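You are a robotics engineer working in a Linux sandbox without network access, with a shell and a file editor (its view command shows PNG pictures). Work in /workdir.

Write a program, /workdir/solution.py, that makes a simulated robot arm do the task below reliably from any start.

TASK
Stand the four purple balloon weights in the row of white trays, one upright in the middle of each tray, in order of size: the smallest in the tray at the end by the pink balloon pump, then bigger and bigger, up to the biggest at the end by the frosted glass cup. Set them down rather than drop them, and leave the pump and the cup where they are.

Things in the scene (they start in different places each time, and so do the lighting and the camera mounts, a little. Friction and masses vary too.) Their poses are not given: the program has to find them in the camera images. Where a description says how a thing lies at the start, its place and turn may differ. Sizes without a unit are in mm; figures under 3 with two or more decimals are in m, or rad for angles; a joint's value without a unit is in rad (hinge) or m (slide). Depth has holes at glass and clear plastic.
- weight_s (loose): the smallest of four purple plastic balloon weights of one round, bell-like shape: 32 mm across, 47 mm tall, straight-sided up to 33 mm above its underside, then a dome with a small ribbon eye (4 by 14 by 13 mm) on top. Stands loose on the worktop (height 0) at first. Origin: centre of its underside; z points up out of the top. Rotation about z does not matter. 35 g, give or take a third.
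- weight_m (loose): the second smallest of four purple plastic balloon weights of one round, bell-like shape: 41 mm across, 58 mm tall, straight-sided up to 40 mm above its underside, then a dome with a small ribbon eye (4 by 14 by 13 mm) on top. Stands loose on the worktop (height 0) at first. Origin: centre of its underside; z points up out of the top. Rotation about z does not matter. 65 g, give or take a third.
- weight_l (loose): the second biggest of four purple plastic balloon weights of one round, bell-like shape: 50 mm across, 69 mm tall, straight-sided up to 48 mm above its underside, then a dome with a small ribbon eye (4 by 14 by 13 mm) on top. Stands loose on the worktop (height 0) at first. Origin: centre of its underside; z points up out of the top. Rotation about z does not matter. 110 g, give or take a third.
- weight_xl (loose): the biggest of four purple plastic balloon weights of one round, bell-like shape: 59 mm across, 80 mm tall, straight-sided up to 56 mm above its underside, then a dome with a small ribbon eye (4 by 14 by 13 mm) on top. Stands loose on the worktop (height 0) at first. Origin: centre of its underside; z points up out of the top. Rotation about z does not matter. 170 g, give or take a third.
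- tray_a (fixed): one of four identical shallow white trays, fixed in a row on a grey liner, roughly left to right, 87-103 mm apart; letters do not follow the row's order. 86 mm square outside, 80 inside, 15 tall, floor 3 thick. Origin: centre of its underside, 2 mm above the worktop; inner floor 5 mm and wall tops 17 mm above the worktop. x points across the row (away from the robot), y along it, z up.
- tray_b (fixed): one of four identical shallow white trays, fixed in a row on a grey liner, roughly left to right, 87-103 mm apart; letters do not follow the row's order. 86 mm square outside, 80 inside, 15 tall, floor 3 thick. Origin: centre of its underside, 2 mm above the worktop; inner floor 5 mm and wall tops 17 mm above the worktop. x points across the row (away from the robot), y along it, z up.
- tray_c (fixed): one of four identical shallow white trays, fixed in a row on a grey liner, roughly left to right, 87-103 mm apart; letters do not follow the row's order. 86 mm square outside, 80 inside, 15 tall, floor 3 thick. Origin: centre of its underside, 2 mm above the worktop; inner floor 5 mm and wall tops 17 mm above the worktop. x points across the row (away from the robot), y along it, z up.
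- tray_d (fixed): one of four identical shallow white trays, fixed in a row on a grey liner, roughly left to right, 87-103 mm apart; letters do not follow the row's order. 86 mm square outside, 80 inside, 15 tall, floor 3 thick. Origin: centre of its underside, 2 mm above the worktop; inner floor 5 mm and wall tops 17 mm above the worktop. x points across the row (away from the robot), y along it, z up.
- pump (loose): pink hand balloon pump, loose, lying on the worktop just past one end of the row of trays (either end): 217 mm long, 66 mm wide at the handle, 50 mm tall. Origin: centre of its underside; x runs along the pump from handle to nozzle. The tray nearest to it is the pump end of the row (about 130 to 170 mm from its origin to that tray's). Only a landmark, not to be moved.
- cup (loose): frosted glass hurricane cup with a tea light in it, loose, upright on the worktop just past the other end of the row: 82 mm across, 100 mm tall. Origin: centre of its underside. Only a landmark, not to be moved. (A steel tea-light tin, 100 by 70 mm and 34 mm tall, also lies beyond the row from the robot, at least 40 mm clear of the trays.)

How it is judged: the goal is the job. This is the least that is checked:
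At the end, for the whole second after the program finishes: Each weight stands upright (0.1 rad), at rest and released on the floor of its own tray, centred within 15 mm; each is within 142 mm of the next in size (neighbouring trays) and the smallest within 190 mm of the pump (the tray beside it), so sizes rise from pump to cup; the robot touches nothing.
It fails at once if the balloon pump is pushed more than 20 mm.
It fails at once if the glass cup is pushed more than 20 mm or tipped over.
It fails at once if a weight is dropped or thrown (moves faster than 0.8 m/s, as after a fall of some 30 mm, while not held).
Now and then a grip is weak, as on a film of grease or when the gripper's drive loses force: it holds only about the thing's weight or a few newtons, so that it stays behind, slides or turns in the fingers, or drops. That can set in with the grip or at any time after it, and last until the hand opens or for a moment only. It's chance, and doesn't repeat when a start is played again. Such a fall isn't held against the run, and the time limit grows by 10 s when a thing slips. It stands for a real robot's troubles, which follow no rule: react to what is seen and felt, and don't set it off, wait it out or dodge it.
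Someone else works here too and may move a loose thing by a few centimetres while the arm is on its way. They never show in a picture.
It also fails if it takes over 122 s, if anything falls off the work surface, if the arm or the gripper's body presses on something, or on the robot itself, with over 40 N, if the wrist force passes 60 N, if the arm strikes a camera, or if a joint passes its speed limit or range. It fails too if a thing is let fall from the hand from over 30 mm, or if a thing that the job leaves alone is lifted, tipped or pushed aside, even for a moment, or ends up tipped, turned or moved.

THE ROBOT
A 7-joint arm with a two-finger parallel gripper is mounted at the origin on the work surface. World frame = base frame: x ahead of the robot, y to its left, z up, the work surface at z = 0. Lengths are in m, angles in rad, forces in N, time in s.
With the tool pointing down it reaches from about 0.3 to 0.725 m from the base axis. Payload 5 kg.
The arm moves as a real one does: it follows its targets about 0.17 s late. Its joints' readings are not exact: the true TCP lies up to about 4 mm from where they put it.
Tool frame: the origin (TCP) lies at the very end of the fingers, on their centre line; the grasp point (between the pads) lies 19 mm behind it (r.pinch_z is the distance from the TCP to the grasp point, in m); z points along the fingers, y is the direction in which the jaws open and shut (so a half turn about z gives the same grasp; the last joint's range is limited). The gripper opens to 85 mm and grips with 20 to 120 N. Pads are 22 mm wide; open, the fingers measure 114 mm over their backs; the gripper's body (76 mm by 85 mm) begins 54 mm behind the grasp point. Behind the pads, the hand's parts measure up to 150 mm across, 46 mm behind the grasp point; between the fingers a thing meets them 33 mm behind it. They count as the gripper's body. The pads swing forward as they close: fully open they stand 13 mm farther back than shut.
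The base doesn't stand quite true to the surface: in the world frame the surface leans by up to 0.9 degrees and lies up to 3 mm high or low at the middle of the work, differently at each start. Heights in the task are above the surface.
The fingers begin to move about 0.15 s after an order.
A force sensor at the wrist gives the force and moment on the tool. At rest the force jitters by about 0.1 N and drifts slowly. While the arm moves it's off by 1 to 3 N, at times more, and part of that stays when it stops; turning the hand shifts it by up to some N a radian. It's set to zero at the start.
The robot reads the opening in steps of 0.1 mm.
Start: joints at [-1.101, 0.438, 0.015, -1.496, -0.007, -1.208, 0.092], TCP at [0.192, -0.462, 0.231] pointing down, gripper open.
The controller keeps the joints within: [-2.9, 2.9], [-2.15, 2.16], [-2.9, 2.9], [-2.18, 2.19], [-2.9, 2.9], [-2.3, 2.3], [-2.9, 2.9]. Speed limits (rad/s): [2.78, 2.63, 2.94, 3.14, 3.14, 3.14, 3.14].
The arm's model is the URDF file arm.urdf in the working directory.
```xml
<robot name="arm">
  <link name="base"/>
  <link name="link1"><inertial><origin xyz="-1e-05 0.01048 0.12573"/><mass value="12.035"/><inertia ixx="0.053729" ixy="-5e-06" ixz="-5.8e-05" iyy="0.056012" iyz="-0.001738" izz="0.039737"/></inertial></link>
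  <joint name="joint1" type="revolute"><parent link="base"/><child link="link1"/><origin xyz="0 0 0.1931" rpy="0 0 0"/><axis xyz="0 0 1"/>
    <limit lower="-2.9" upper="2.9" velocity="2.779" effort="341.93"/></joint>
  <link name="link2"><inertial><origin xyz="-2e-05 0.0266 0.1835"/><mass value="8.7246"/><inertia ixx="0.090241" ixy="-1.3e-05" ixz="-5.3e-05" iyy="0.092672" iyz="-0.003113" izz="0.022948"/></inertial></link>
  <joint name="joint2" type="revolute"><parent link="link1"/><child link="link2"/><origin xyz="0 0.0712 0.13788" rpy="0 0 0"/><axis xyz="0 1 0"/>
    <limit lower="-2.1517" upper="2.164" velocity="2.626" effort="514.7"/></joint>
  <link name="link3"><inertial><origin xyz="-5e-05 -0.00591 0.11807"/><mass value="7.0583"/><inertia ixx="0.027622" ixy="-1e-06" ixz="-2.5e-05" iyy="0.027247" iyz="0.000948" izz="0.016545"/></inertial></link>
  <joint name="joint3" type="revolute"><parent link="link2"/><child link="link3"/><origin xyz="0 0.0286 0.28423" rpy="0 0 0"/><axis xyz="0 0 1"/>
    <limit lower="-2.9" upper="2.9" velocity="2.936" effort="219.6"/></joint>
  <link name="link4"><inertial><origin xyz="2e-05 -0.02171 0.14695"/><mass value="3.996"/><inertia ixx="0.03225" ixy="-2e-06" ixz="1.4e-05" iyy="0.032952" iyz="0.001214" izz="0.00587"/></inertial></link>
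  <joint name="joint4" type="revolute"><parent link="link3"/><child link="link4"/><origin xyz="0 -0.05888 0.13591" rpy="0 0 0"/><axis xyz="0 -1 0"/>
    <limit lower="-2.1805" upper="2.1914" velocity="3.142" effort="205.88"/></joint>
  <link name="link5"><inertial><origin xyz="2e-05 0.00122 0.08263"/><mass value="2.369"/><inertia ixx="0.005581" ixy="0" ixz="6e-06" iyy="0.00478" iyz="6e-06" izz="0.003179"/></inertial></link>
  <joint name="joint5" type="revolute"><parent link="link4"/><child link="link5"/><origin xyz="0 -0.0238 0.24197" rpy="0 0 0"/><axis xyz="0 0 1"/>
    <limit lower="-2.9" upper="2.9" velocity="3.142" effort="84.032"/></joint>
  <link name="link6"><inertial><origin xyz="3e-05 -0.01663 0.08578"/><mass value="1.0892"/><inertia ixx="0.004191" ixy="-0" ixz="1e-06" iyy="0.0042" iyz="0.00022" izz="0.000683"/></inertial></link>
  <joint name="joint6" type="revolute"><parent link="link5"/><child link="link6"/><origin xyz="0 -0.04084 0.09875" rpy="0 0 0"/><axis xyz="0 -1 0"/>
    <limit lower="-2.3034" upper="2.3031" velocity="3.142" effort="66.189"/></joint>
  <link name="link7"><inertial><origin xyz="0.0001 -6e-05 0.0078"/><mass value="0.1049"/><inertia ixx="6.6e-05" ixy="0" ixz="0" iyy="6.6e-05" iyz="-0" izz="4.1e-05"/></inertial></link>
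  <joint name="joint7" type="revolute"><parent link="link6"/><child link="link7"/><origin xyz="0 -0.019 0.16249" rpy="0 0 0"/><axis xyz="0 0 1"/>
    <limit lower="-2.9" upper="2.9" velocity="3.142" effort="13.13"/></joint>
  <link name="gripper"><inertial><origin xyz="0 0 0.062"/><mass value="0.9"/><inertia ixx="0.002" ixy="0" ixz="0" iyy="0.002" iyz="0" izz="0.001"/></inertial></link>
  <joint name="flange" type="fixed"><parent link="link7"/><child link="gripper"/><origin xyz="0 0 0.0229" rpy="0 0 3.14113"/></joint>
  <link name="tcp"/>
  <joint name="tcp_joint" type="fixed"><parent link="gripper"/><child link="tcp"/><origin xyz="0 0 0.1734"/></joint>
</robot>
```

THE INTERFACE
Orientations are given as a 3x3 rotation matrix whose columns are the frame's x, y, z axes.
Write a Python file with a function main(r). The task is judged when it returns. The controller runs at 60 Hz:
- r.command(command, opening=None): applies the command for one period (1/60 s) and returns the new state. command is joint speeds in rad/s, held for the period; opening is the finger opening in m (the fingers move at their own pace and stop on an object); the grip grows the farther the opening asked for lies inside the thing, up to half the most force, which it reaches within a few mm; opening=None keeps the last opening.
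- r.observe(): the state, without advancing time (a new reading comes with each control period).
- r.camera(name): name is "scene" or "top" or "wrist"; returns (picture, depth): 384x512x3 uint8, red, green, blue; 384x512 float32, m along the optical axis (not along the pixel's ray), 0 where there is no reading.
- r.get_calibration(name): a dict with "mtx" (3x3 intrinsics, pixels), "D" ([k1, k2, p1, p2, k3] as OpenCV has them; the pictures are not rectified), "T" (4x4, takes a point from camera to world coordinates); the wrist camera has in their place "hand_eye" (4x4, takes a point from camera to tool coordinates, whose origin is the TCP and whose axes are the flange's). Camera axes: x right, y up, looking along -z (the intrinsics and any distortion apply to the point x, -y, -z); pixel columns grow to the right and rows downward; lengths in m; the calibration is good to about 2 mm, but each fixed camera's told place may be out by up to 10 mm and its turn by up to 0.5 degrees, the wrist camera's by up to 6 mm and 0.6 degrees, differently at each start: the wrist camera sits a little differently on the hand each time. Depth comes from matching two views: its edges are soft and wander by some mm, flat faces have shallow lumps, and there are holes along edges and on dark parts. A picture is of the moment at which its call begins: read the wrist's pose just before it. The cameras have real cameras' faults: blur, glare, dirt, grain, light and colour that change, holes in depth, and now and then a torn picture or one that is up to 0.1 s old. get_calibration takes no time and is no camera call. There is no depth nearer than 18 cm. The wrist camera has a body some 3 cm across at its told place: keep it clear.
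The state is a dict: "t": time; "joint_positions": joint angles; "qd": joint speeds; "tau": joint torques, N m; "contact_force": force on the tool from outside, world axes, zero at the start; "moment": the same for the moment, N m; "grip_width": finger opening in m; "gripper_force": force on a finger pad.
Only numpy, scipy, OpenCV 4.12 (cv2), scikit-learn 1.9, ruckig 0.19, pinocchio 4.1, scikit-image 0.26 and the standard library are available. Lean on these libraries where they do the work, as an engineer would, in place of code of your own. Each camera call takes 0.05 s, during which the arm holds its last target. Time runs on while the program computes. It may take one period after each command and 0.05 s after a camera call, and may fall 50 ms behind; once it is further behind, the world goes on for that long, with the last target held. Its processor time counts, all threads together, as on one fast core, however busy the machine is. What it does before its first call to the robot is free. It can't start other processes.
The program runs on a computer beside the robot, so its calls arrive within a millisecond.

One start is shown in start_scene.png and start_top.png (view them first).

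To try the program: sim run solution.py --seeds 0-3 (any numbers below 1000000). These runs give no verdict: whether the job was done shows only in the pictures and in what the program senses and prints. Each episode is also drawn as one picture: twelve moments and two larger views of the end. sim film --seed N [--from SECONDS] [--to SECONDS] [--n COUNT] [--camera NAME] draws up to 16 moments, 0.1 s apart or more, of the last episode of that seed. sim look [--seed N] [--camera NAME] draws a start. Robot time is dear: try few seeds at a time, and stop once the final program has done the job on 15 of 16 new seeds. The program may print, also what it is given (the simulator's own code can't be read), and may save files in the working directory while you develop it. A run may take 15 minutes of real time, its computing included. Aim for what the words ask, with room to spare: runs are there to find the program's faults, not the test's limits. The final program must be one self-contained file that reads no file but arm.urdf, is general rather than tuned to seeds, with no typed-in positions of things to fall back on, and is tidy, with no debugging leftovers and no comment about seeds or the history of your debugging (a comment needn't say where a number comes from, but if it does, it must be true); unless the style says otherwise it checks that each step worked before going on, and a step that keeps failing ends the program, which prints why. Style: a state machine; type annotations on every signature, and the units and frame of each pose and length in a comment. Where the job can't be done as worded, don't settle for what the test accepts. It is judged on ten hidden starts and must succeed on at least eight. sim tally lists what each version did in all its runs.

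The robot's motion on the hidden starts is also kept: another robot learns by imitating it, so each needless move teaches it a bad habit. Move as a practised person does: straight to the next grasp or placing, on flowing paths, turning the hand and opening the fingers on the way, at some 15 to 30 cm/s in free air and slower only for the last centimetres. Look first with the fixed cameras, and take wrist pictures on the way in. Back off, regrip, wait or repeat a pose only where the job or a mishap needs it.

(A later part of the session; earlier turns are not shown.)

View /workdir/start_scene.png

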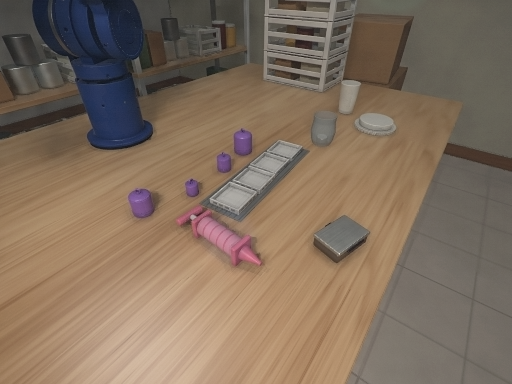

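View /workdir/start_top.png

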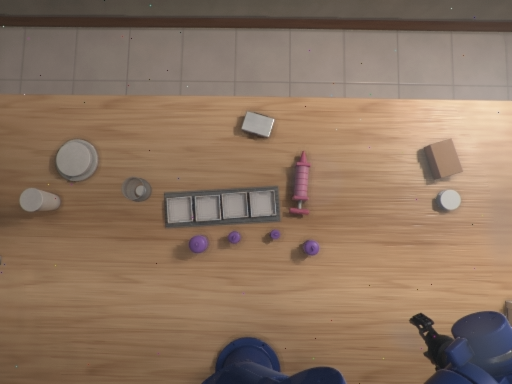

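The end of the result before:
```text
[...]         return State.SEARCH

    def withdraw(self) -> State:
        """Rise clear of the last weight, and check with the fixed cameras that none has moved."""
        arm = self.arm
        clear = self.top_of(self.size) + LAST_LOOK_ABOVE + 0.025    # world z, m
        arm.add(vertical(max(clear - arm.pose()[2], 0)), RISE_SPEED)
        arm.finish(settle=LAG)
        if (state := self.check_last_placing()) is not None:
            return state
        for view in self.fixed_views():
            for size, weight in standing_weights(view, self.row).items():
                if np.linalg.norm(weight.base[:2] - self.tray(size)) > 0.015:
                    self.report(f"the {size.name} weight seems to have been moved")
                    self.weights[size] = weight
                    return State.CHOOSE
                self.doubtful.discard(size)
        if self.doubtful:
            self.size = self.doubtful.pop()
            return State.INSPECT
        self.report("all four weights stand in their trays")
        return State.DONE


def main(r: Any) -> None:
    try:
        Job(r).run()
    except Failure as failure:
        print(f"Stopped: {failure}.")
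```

```bash
cd /workdir && sim run solution.py --seeds 100-103
```

```text
seed 100: ran (22.34 s, 0.16 s of it while the program computed)
  peaks (forces smoothed over 0.04 s; joint_speed as a share of its limit): {'wrist_N': 21.3, 'joint_speed': 0.36}
  printed:
      6.7 s  the extra large weight stands 1.7 mm from its tray's centre
     11.5 s  the large weight stands 1.6 mm from its tray's centre
     16.3 s  the medium weight stands 2.2 mm from its tray's centre
     20.9 s  the small weight stands 2.6 mm from its tray's centre
     20.9 s  all four weights stand in their trays
seed 101: ran (23.0 s, 0.18 s of it while the program computed)
  peaks (forces smoothed over 0.04 s; joint_speed as a share of its limit): {'wrist_N': 24.13, 'joint_speed': 0.37}
  printed:
      6.2 s  the small weight stands 1.1 mm from its tray's centre
     10.8 s  the large weight stands 0.7 mm from its tray's centre
     15.6 s  the extra large weight stands 0.4 mm from its tray's centre
     21.6 s  the medium weight stands 1.1 mm from its tray's centre
     21.6 s  all four weights stand in their trays
seed 102: ran (22.9 s, 0.2 s of it while the program computed)
  peaks (forces smoothed over 0.04 s; joint_speed as a share of its limit): {'wrist_N': 21.59, 'joint_speed': 0.34}; upsets: ['weight_s was moved 26 mm at 4.5 s']
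  printed:
      7.5 s  the extra large weight stands 0.6 mm from its tray's centre
     12.4 s  the small weight stands 0.8 mm from its tray's centre
     16.7 s  the medium weight stands 0.6 mm from its tray's centre
     21.4 s  the large weight stands 1.3 mm from its tray's centre
     21.4 s  all four weights stand in their trays
seed 103: ran (22.8 s, 0.18 s of it while the program computed)
  peaks (forces smoothed over 0.04 s; joint_speed as a share of its limit): {'wrist_N': 21.7, 'joint_speed': 0.32}; upsets: ['weight_s was moved 18 mm at 2.5 s']
  printed:
      6.5 s  the large weight stands 4.1 mm from its tray's centre
     11.6 s  the small weight stands 3.0 mm from its tray's centre
     16.4 s  the medium weight stands 3.5 mm from its tray's centre
     21.4 s  the extra large weight stands 1.6 mm from its tray's centre
     21.4 s  all four weights stand in their trays
seed 100 drawn, picture: /workdir/pics/film_55_100.png
seed 101 drawn, picture: /workdir/pics/film_55_101.png
seed 102 drawn, picture: /workdir/pics/film_55_102.png
seed 103 drawn, picture: /workdir/pics/film_55_103.png
4 run
```

View /workdir/pics/film_55_100.png

View /workdir/pics/film_55_103.png

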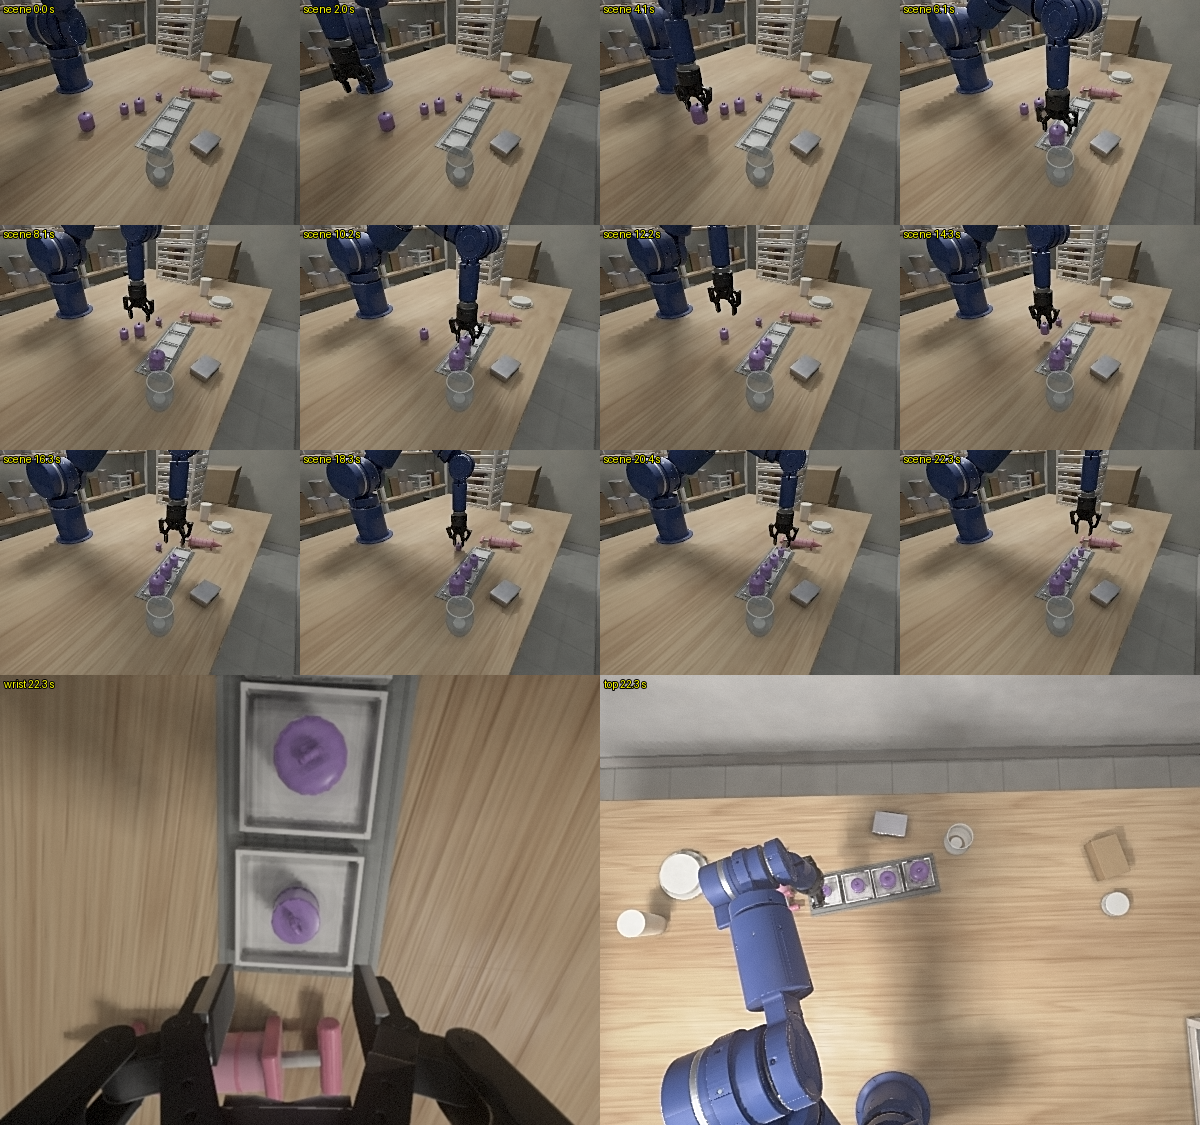

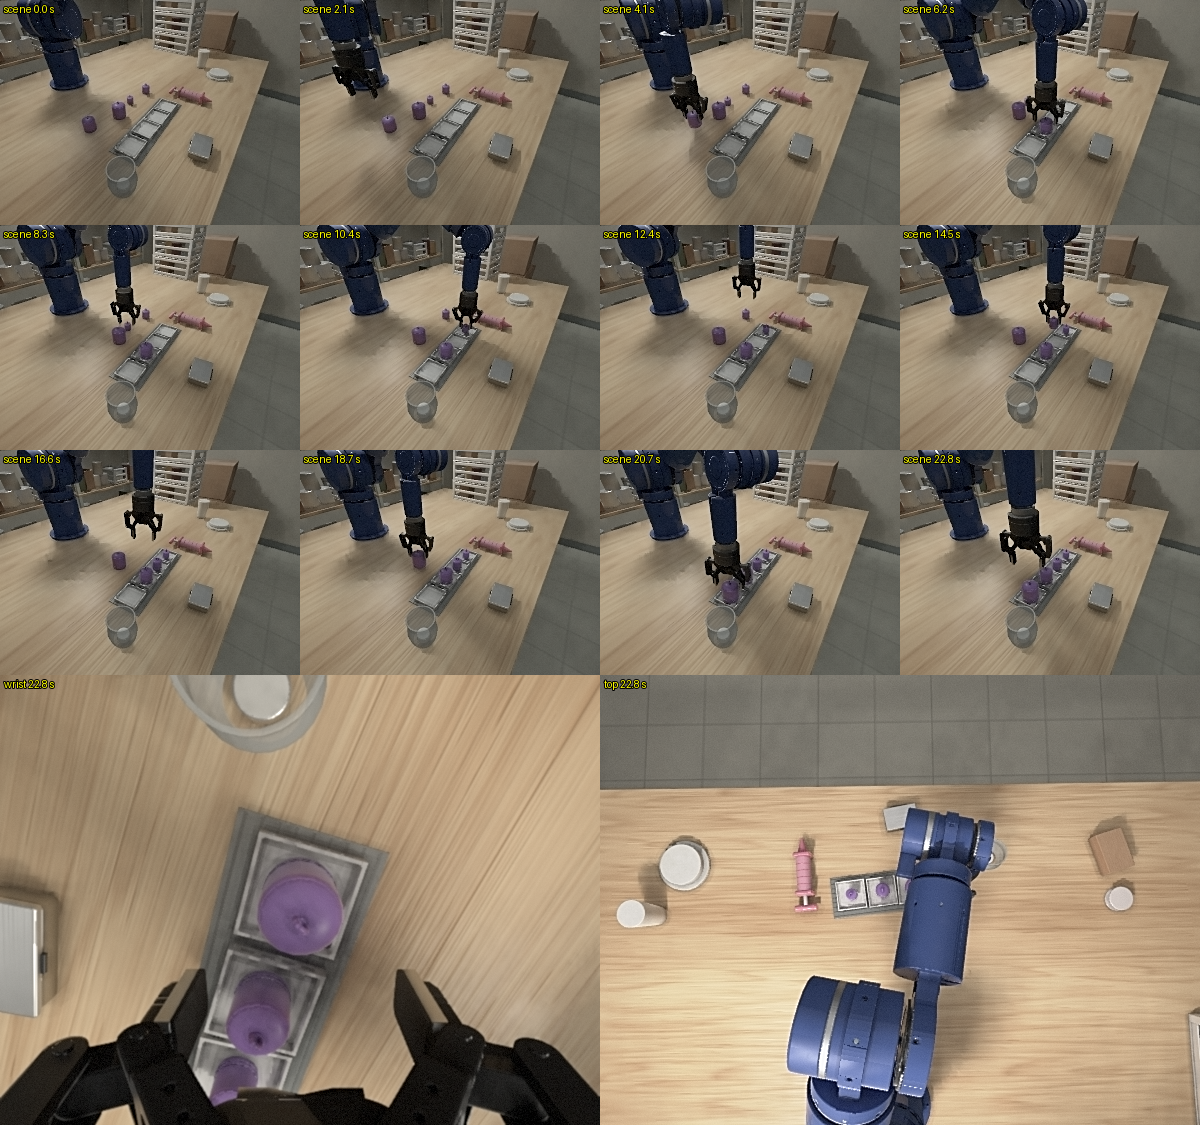

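```bash
cd /workdir && sim run solution.py --seeds 104-109
```

```text
seed 104: ran (23.11 s, 0.17 s of it while the program computed)
  peaks (forces smoothed over 0.04 s; joint_speed as a share of its limit): {'wrist_N': 23.77, 'joint_speed': 0.32}
  printed:
      6.6 s  the large weight stands 2.0 mm from its tray's centre
     11.4 s  the extra large weight stands 1.3 mm from its tray's centre
     16.2 s  the small weight stands 0.4 mm from its tray's centre
     21.7 s  the medium weight stands 1.7 mm from its tray's centre
     21.7 s  all four weights stand in their trays
seed 105: ran (24.5 s, 0.25 s of it while the program computed)
  peaks (forces smoothed over 0.04 s; joint_speed as a share of its limit): {'wrist_N': 25.74, 'joint_speed': 0.37}; upsets: ['weight_s was moved 29 mm at 2.3 s']
  printed:
      7.5 s  the small weight stands 1.0 mm from its tray's centre
     11.9 s  the medium weight stands 1.3 mm from its tray's centre
     17.0 s  the large weight stands 1.1 mm from its tray's centre
     23.1 s  the extra large weight stands 1.8 mm from its tray's centre
     23.1 s  all four weights stand in their trays
seed 106: ran (24.75 s, 0.33 s of it while the program computed)
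  peaks (forces smoothed over 0.04 s; joint_speed as a share of its limit): {'wrist_N': 22.62, 'joint_speed': 0.4}
  printed:
      7.5 s  the extra large weight stands 3.9 mm from its tray's centre
     12.6 s  the small weight stands 2.1 mm from its tray's centre
     18.0 s  the large weight stands 2.8 mm from its tray's centre
     23.3 s  the medium weight stands 3.0 mm from its tray's centre
     23.3 s  all four weights stand in their trays
seed 107: ran (22.82 s, 0.31 s of it while the program computed)
  peaks (forces smoothed over 0.04 s; joint_speed as a share of its limit): {'wrist_N': 21.58, 'joint_speed': 0.35}
  printed:
      6.6 s  the extra large weight stands 1.1 mm from its tray's centre
     11.5 s  the large weight stands 1.2 mm from its tray's centre
     16.3 s  the medium weight stands 1.2 mm from its tray's centre
     21.4 s  the small weight stands 0.8 mm from its tray's centre
     21.4 s  all four weights stand in their trays
seed 108: ran (23.38 s, 0.17 s of it while the program computed)
  peaks (forces smoothed over 0.04 s; joint_speed as a share of its limit): {'wrist_N': 19.52, 'joint_speed': 0.29}; upsets: ['weight_s was moved 27 mm at 4.3 s']
  printed:
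      6.1 s  the medium weight stands 3.2 mm from its tray's centre
     10.6 s  the extra large weight stands 2.4 mm from its tray's centre
     16.4 s  the large weight stands 1.9 mm from its tray's centre
     21.9 s  the small weight stands 1.7 mm from its tray's centre
     21.9 s  all four weights stand in their trays
seed 109: ran (24.62 s, 0.12 s of it while the program computed)
  peaks (forces smoothed over 0.04 s; joint_speed as a share of its limit): {'wrist_N': 24.22, 'joint_speed': 0.35}
  printed:
      7.6 s  the large weight stands 1.0 mm from its tray's centre
     13.0 s  the extra large weight stands 4.3 mm from its tray's centre
     17.9 s  the small weight stands 2.0 mm from its tray's centre
     23.2 s  the medium weight stands 2.4 mm from its tray's centre
     23.2 s  all four weights stand in their trays
seed 104 drawn, picture: /workdir/pics/film_61_104.png
seed 105 drawn, picture: /workdir/pics/film_61_105.png
seed 106 drawn, picture: /workdir/pics/film_61_106.png
seed 107 drawn, picture: /workdir/pics/film_61_107.png
seed 108 drawn, picture: /workdir/pics/film_61_108.png
seed 109 drawn, picture: /workdir/pics/film_61_109.png
6 run
```

```bash
cd /workdir && sim run solution.py --seeds 110-115
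```

```text
seed 110: ran (23.17 s, 0.28 s of it while the program computed)
  peaks (forces smoothed over 0.04 s; joint_speed as a share of its limit): {'wrist_N': 21.26, 'joint_speed': 0.27}
  printed:
      7.0 s  the small weight stands 5.5 mm from its tray's centre
     11.6 s  the medium weight stands 1.9 mm from its tray's centre
     16.4 s  the extra large weight stands 0.7 mm from its tray's centre
     21.7 s  the large weight stands 0.6 mm from its tray's centre
     21.7 s  all four weights stand in their trays
seed 111: ran (23.72 s, 0.24 s of it while the program computed)
  peaks (forces smoothed over 0.04 s; joint_speed as a share of its limit): {'wrist_N': 20.24, 'joint_speed': 0.43}
  printed:
      7.1 s  the small weight stands 0.3 mm from its tray's centre
     12.2 s  the medium weight stands 1.2 mm from its tray's centre
     17.1 s  the extra large weight stands 1.7 mm from its tray's centre
     22.3 s  the large weight stands 1.0 mm from its tray's centre
     22.3 s  all four weights stand in their trays
seed 112: ran (22.51 s, 0.26 s of it while the program computed)
  peaks (forces smoothed over 0.04 s; joint_speed as a share of its limit): {'wrist_N': 25.35, 'joint_speed': 0.31}
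  printed:
      6.9 s  the medium weight stands 3.4 mm from its tray's centre
     11.5 s  the small weight stands 1.5 mm from its tray's centre
     16.3 s  the extra large weight stands 0.5 mm from its tray's centre
     21.1 s  the large weight stands 0.2 mm from its tray's centre
     21.1 s  all four weights stand in their trays
seed 113: ran (25.37 s, 0.27 s of it while the program computed)
  peaks (forces smoothed over 0.04 s; joint_speed as a share of its limit): {'wrist_N': 24.07, 'joint_speed': 0.34}
  printed:
      6.9 s  the extra large weight stands 2.3 mm from its tray's centre
     12.0 s  the small weight stands 0.7 mm from its tray's centre
     16.7 s  the large weight stands 2.0 mm from its tray's centre
     22.7 s  the medium weight stands 1.6 mm from its tray's centre
     24.0 s  all four weights stand in their trays
seed 114: ran (24.66 s, 0.17 s of it while the program computed)
  peaks (forces smoothed over 0.04 s; joint_speed as a share of its limit): {'wrist_N': 23.74, 'joint_speed': 0.35}
  printed:
      7.5 s  the extra large weight stands 4.5 mm from its tray's centre
     13.2 s  the small weight stands 1.8 mm from its tray's centre
     17.9 s  the large weight stands 2.1 mm from its tray's centre
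     23.2 s  the medium weight stands 0.5 mm from its tray's centre
     23.2 s  all four weights stand in their trays
seed 115: ran (23.98 s, 0.05 s of it while the program computed)
  peaks (forces smoothed over 0.04 s; joint_speed as a share of its limit): {'wrist_N': 27.58, 'joint_speed': 0.34}
  printed:
      6.5 s  the small weight stands 1.2 mm from its tray's centre
     11.2 s  the large weight stands 1.4 mm from its tray's centre
     16.0 s  the medium weight stands 0.4 mm from its tray's centre
     22.5 s  the extra large weight stands 1.8 mm from its tray's centre
     22.5 s  all four weights stand in their trays
seed 110 drawn, picture: /workdir/pics/film_67_110.png
seed 111 drawn, picture: /workdir/pics/film_67_111.png
seed 112 drawn, picture: /workdir/pics/film_67_112.png
seed 113 drawn, picture: /workdir/pics/film_67_113.png
seed 114 drawn, picture: /workdir/pics/film_67_114.png
seed 115 drawn, picture: /workdir/pics/film_67_115.png
6 run
```

```bash
cd /workdir && python3 -c "
import cv2,glob,numpy as np
for k,seeds in enumerate([range(100,108),range(108,116)]):
    tiles=[]
    for s in seeds:
        im=cv2.imread(glob.glob(f'pics/film_*_{s}.png')[0])
        a=cv2.resize(im[450:675,900:1200][20:210,90:280],(360,360),interpolation=cv2.INTER_CUBIC)
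        b=cv2.resize(im[675:,0:600],(480,360))
        t=np.hstack([a,b]); cv2.putText(t,str(s),(5,30),0,1,(0,255,255),2); tiles.append(t)
    cv2.imwrite(f'pics/ends{k}.png',np.vstack([np.hstack(tiles[i:i+2]) for i in range(0,8,2)]))
"; sim film --seed 113 --from 21.5 --to 24.5 --n 12
```

View /workdir/pics/ends0.png

View /workdir/pics/ends1.png

```text
picture: /workdir/pics/part_4_113.png
```

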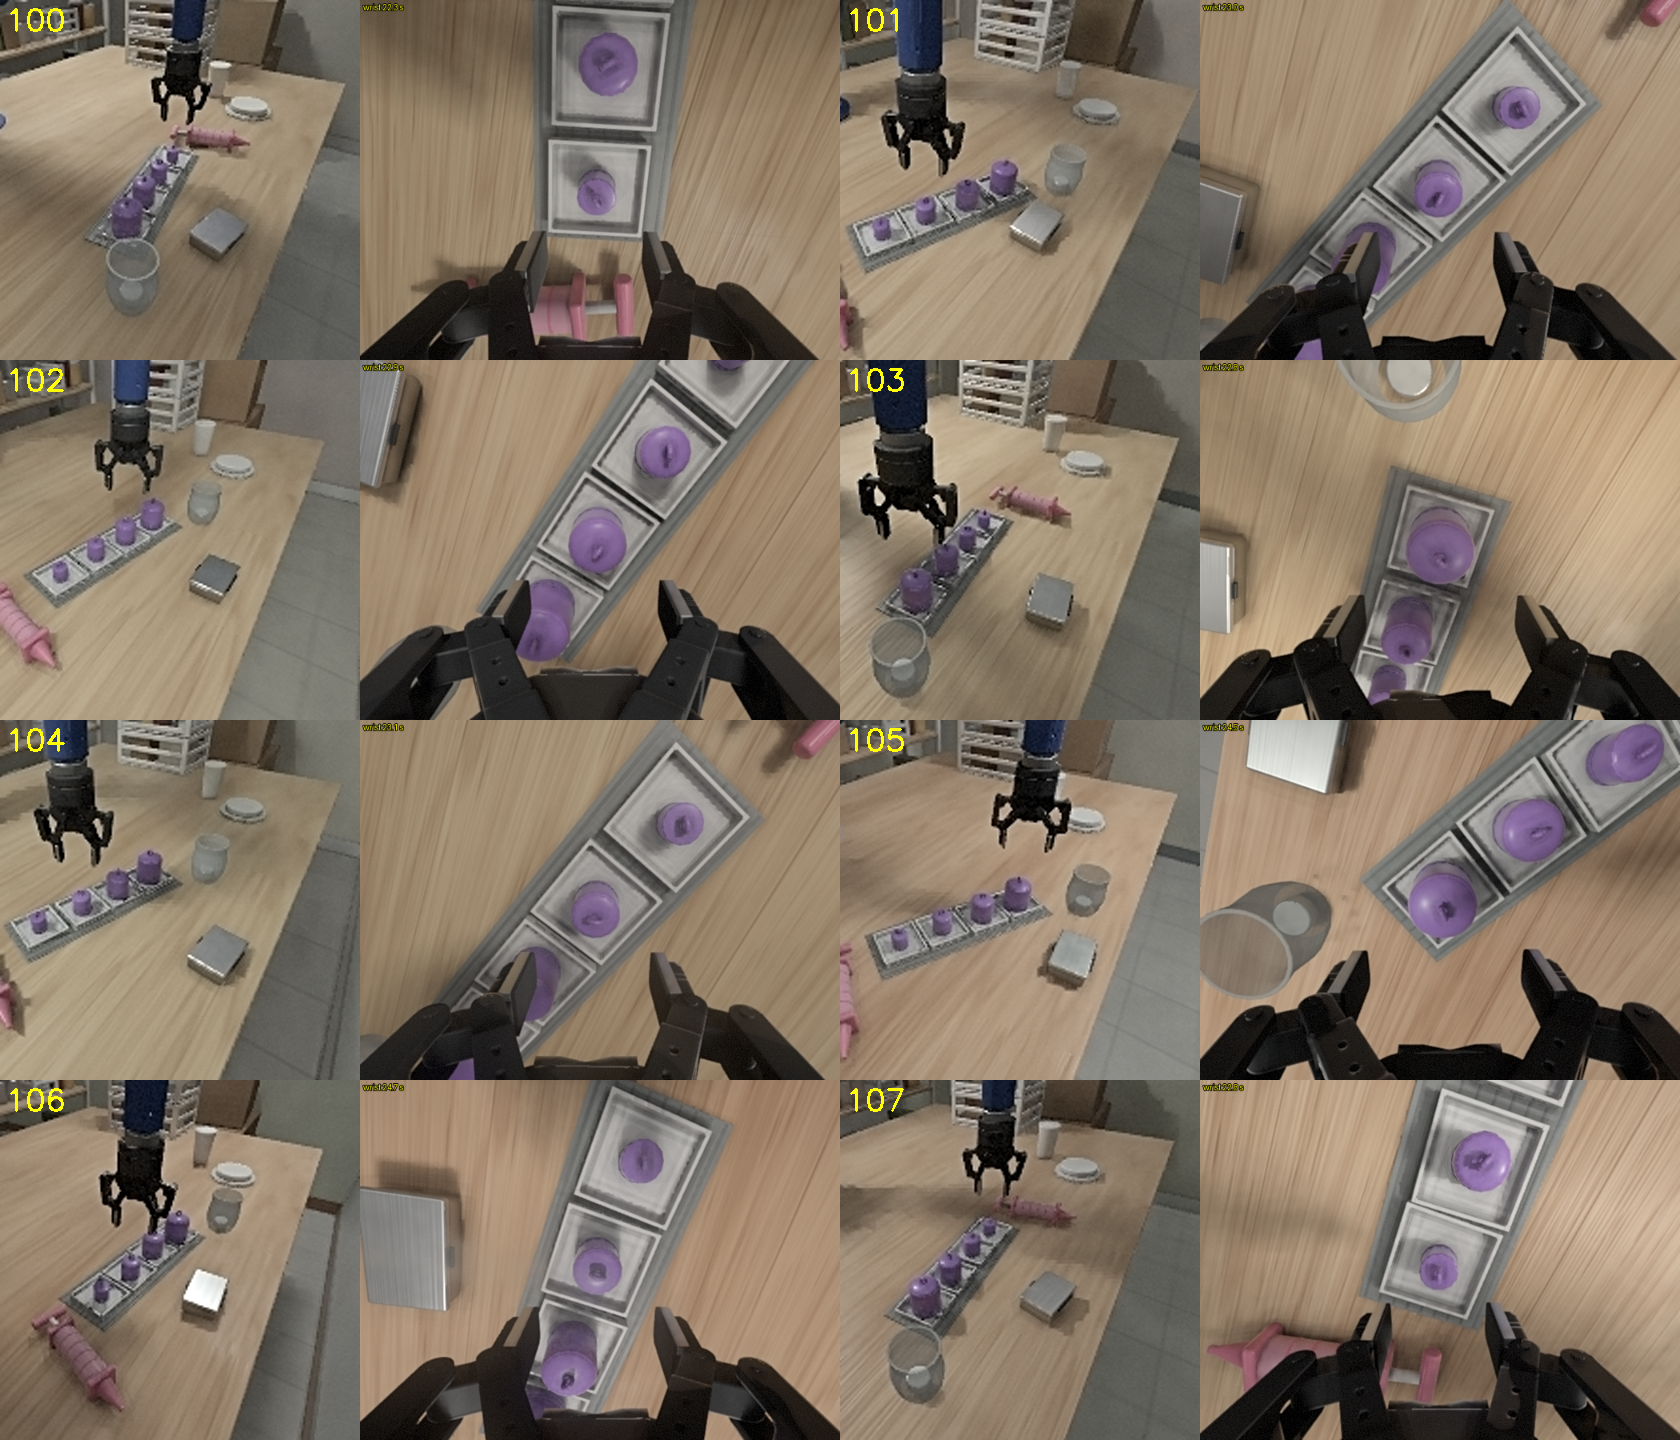

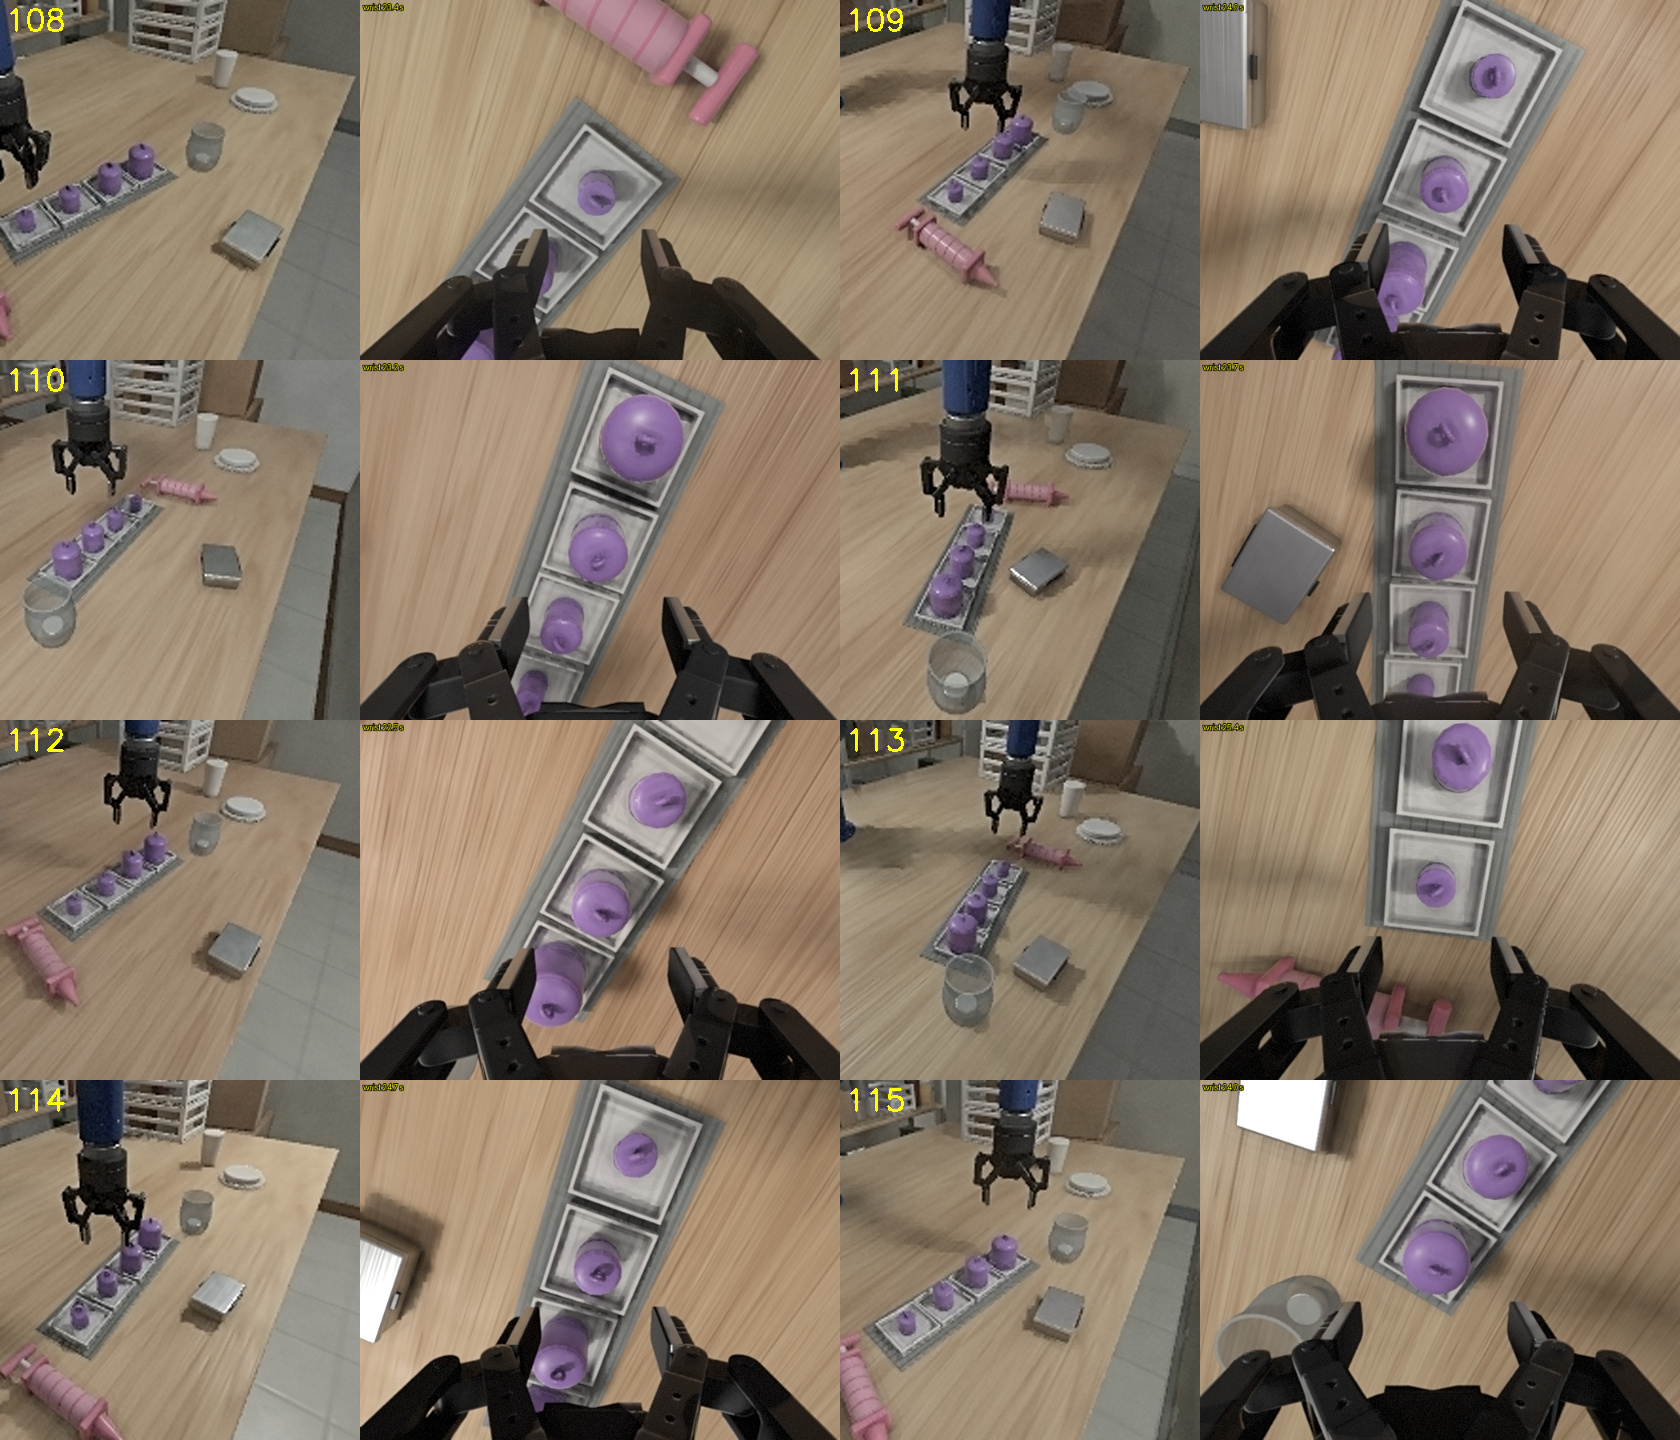

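View /workdir/pics/part_4_113.png

```bash
cd /workdir && sim tally; python3 - <<'E'
import ast,re
s=open('solution.py').read(); t=ast.parse(s)
names=[a.asname or a.name for n in ast.walk(t) if isinstance(n,(ast.Import,ast.ImportFrom)) for a in n.names]
defs=[n.name for n in ast.walk(t) if isinstance(n,(ast.FunctionDef,ast.ClassDef))]+[x.id for n in t.body if isinstance(n,ast.Assign) for x in ast.walk(n.targets[0]) if isinstance(x,ast.Name)]
print('unused',[n for n in set(names+defs) if len(re.findall(r'\b'+n+r'\b',s))<2])
print('unannotated',[f.name for f in ast.walk(t) if isinstance(f,ast.FunctionDef) and (f.returns is None or any(a.annotation is None and a.arg!='self' for a in f.args.args))])
print(re.findall(r'(?i)seed|debug|TODO\b:|pickle|\bopen\(',s), len(s.splitlines()))
E
```

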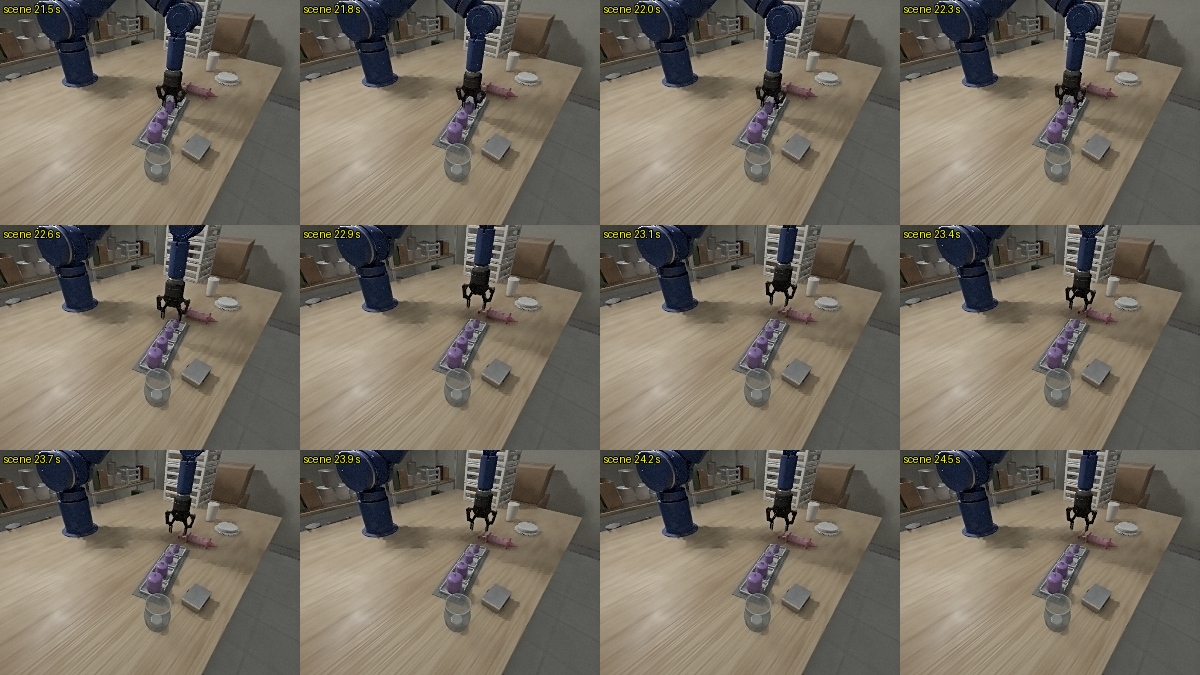

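```text
versions 1-2: 8 runs
version 3, dev/cal.py: 5 runs, on seeds 0-4; peak wrist force 48 N, highest fall 0 mm, largest shift of a thing to be left alone 0 mm
version 4, dev/run.py: 17 runs, on seeds 0-6,20-27; peak wrist force 43 N, highest fall 0 mm, largest shift of a thing to be left alone 0 mm
version 5, dev/m_a.py: 1 runs, on seeds 10; peak wrist force 22 N, highest fall 0 mm, largest shift of a thing to be left alone 0 mm
version 6, dev/m_b.py: 1 runs, on seeds 11; peak wrist force 23 N, highest fall 0 mm, largest shift of a thing to be left alone 0 mm
version 7, dev/m_c.py: 2 runs, on seeds 12; peak wrist force 24 N, highest fall 0 mm, largest shift of a thing to be left alone 0 mm
version 8, dev/m_d.py: 1 runs, on seeds 13; peak wrist force 19 N, highest fall 0 mm, largest shift of a thing to be left alone 0 mm
version 9, dev/m_e.py: 1 runs, on seeds 14; peak wrist force 19 N, highest fall 0 mm, largest shift of a thing to be left alone 0 mm
version 10, dev/m_f.py: 2 runs, on seeds 30-31; peak wrist force 26 N, highest fall 11 mm, largest shift of a thing to be left alone 0 mm
version 11, dev/m_g.py: 1 runs, on seeds 32; peak wrist force 21 N, highest fall 0 mm, largest shift of a thing to be left alone 0 mm
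version 12, dev/m_h.py: 4 runs, on seeds 33-36; peak wrist force 65 N, highest fall 11 mm, largest shift of a thing to be left alone 0 mm
version 13, dev/m_h.py: 8 runs, on seeds 33-36; peak wrist force 60 N, highest fall 16 mm, largest shift of a thing to be left alone 0 mm
version 14, solution.py as it stands: 16 runs, on seeds 100-115; peak wrist force 28 N, highest fall 0 mm, largest shift of a thing to be left alone 0 mm
unused ['annotations', 'main']
unannotated []
['todo:', 'todo:'] 1479
```

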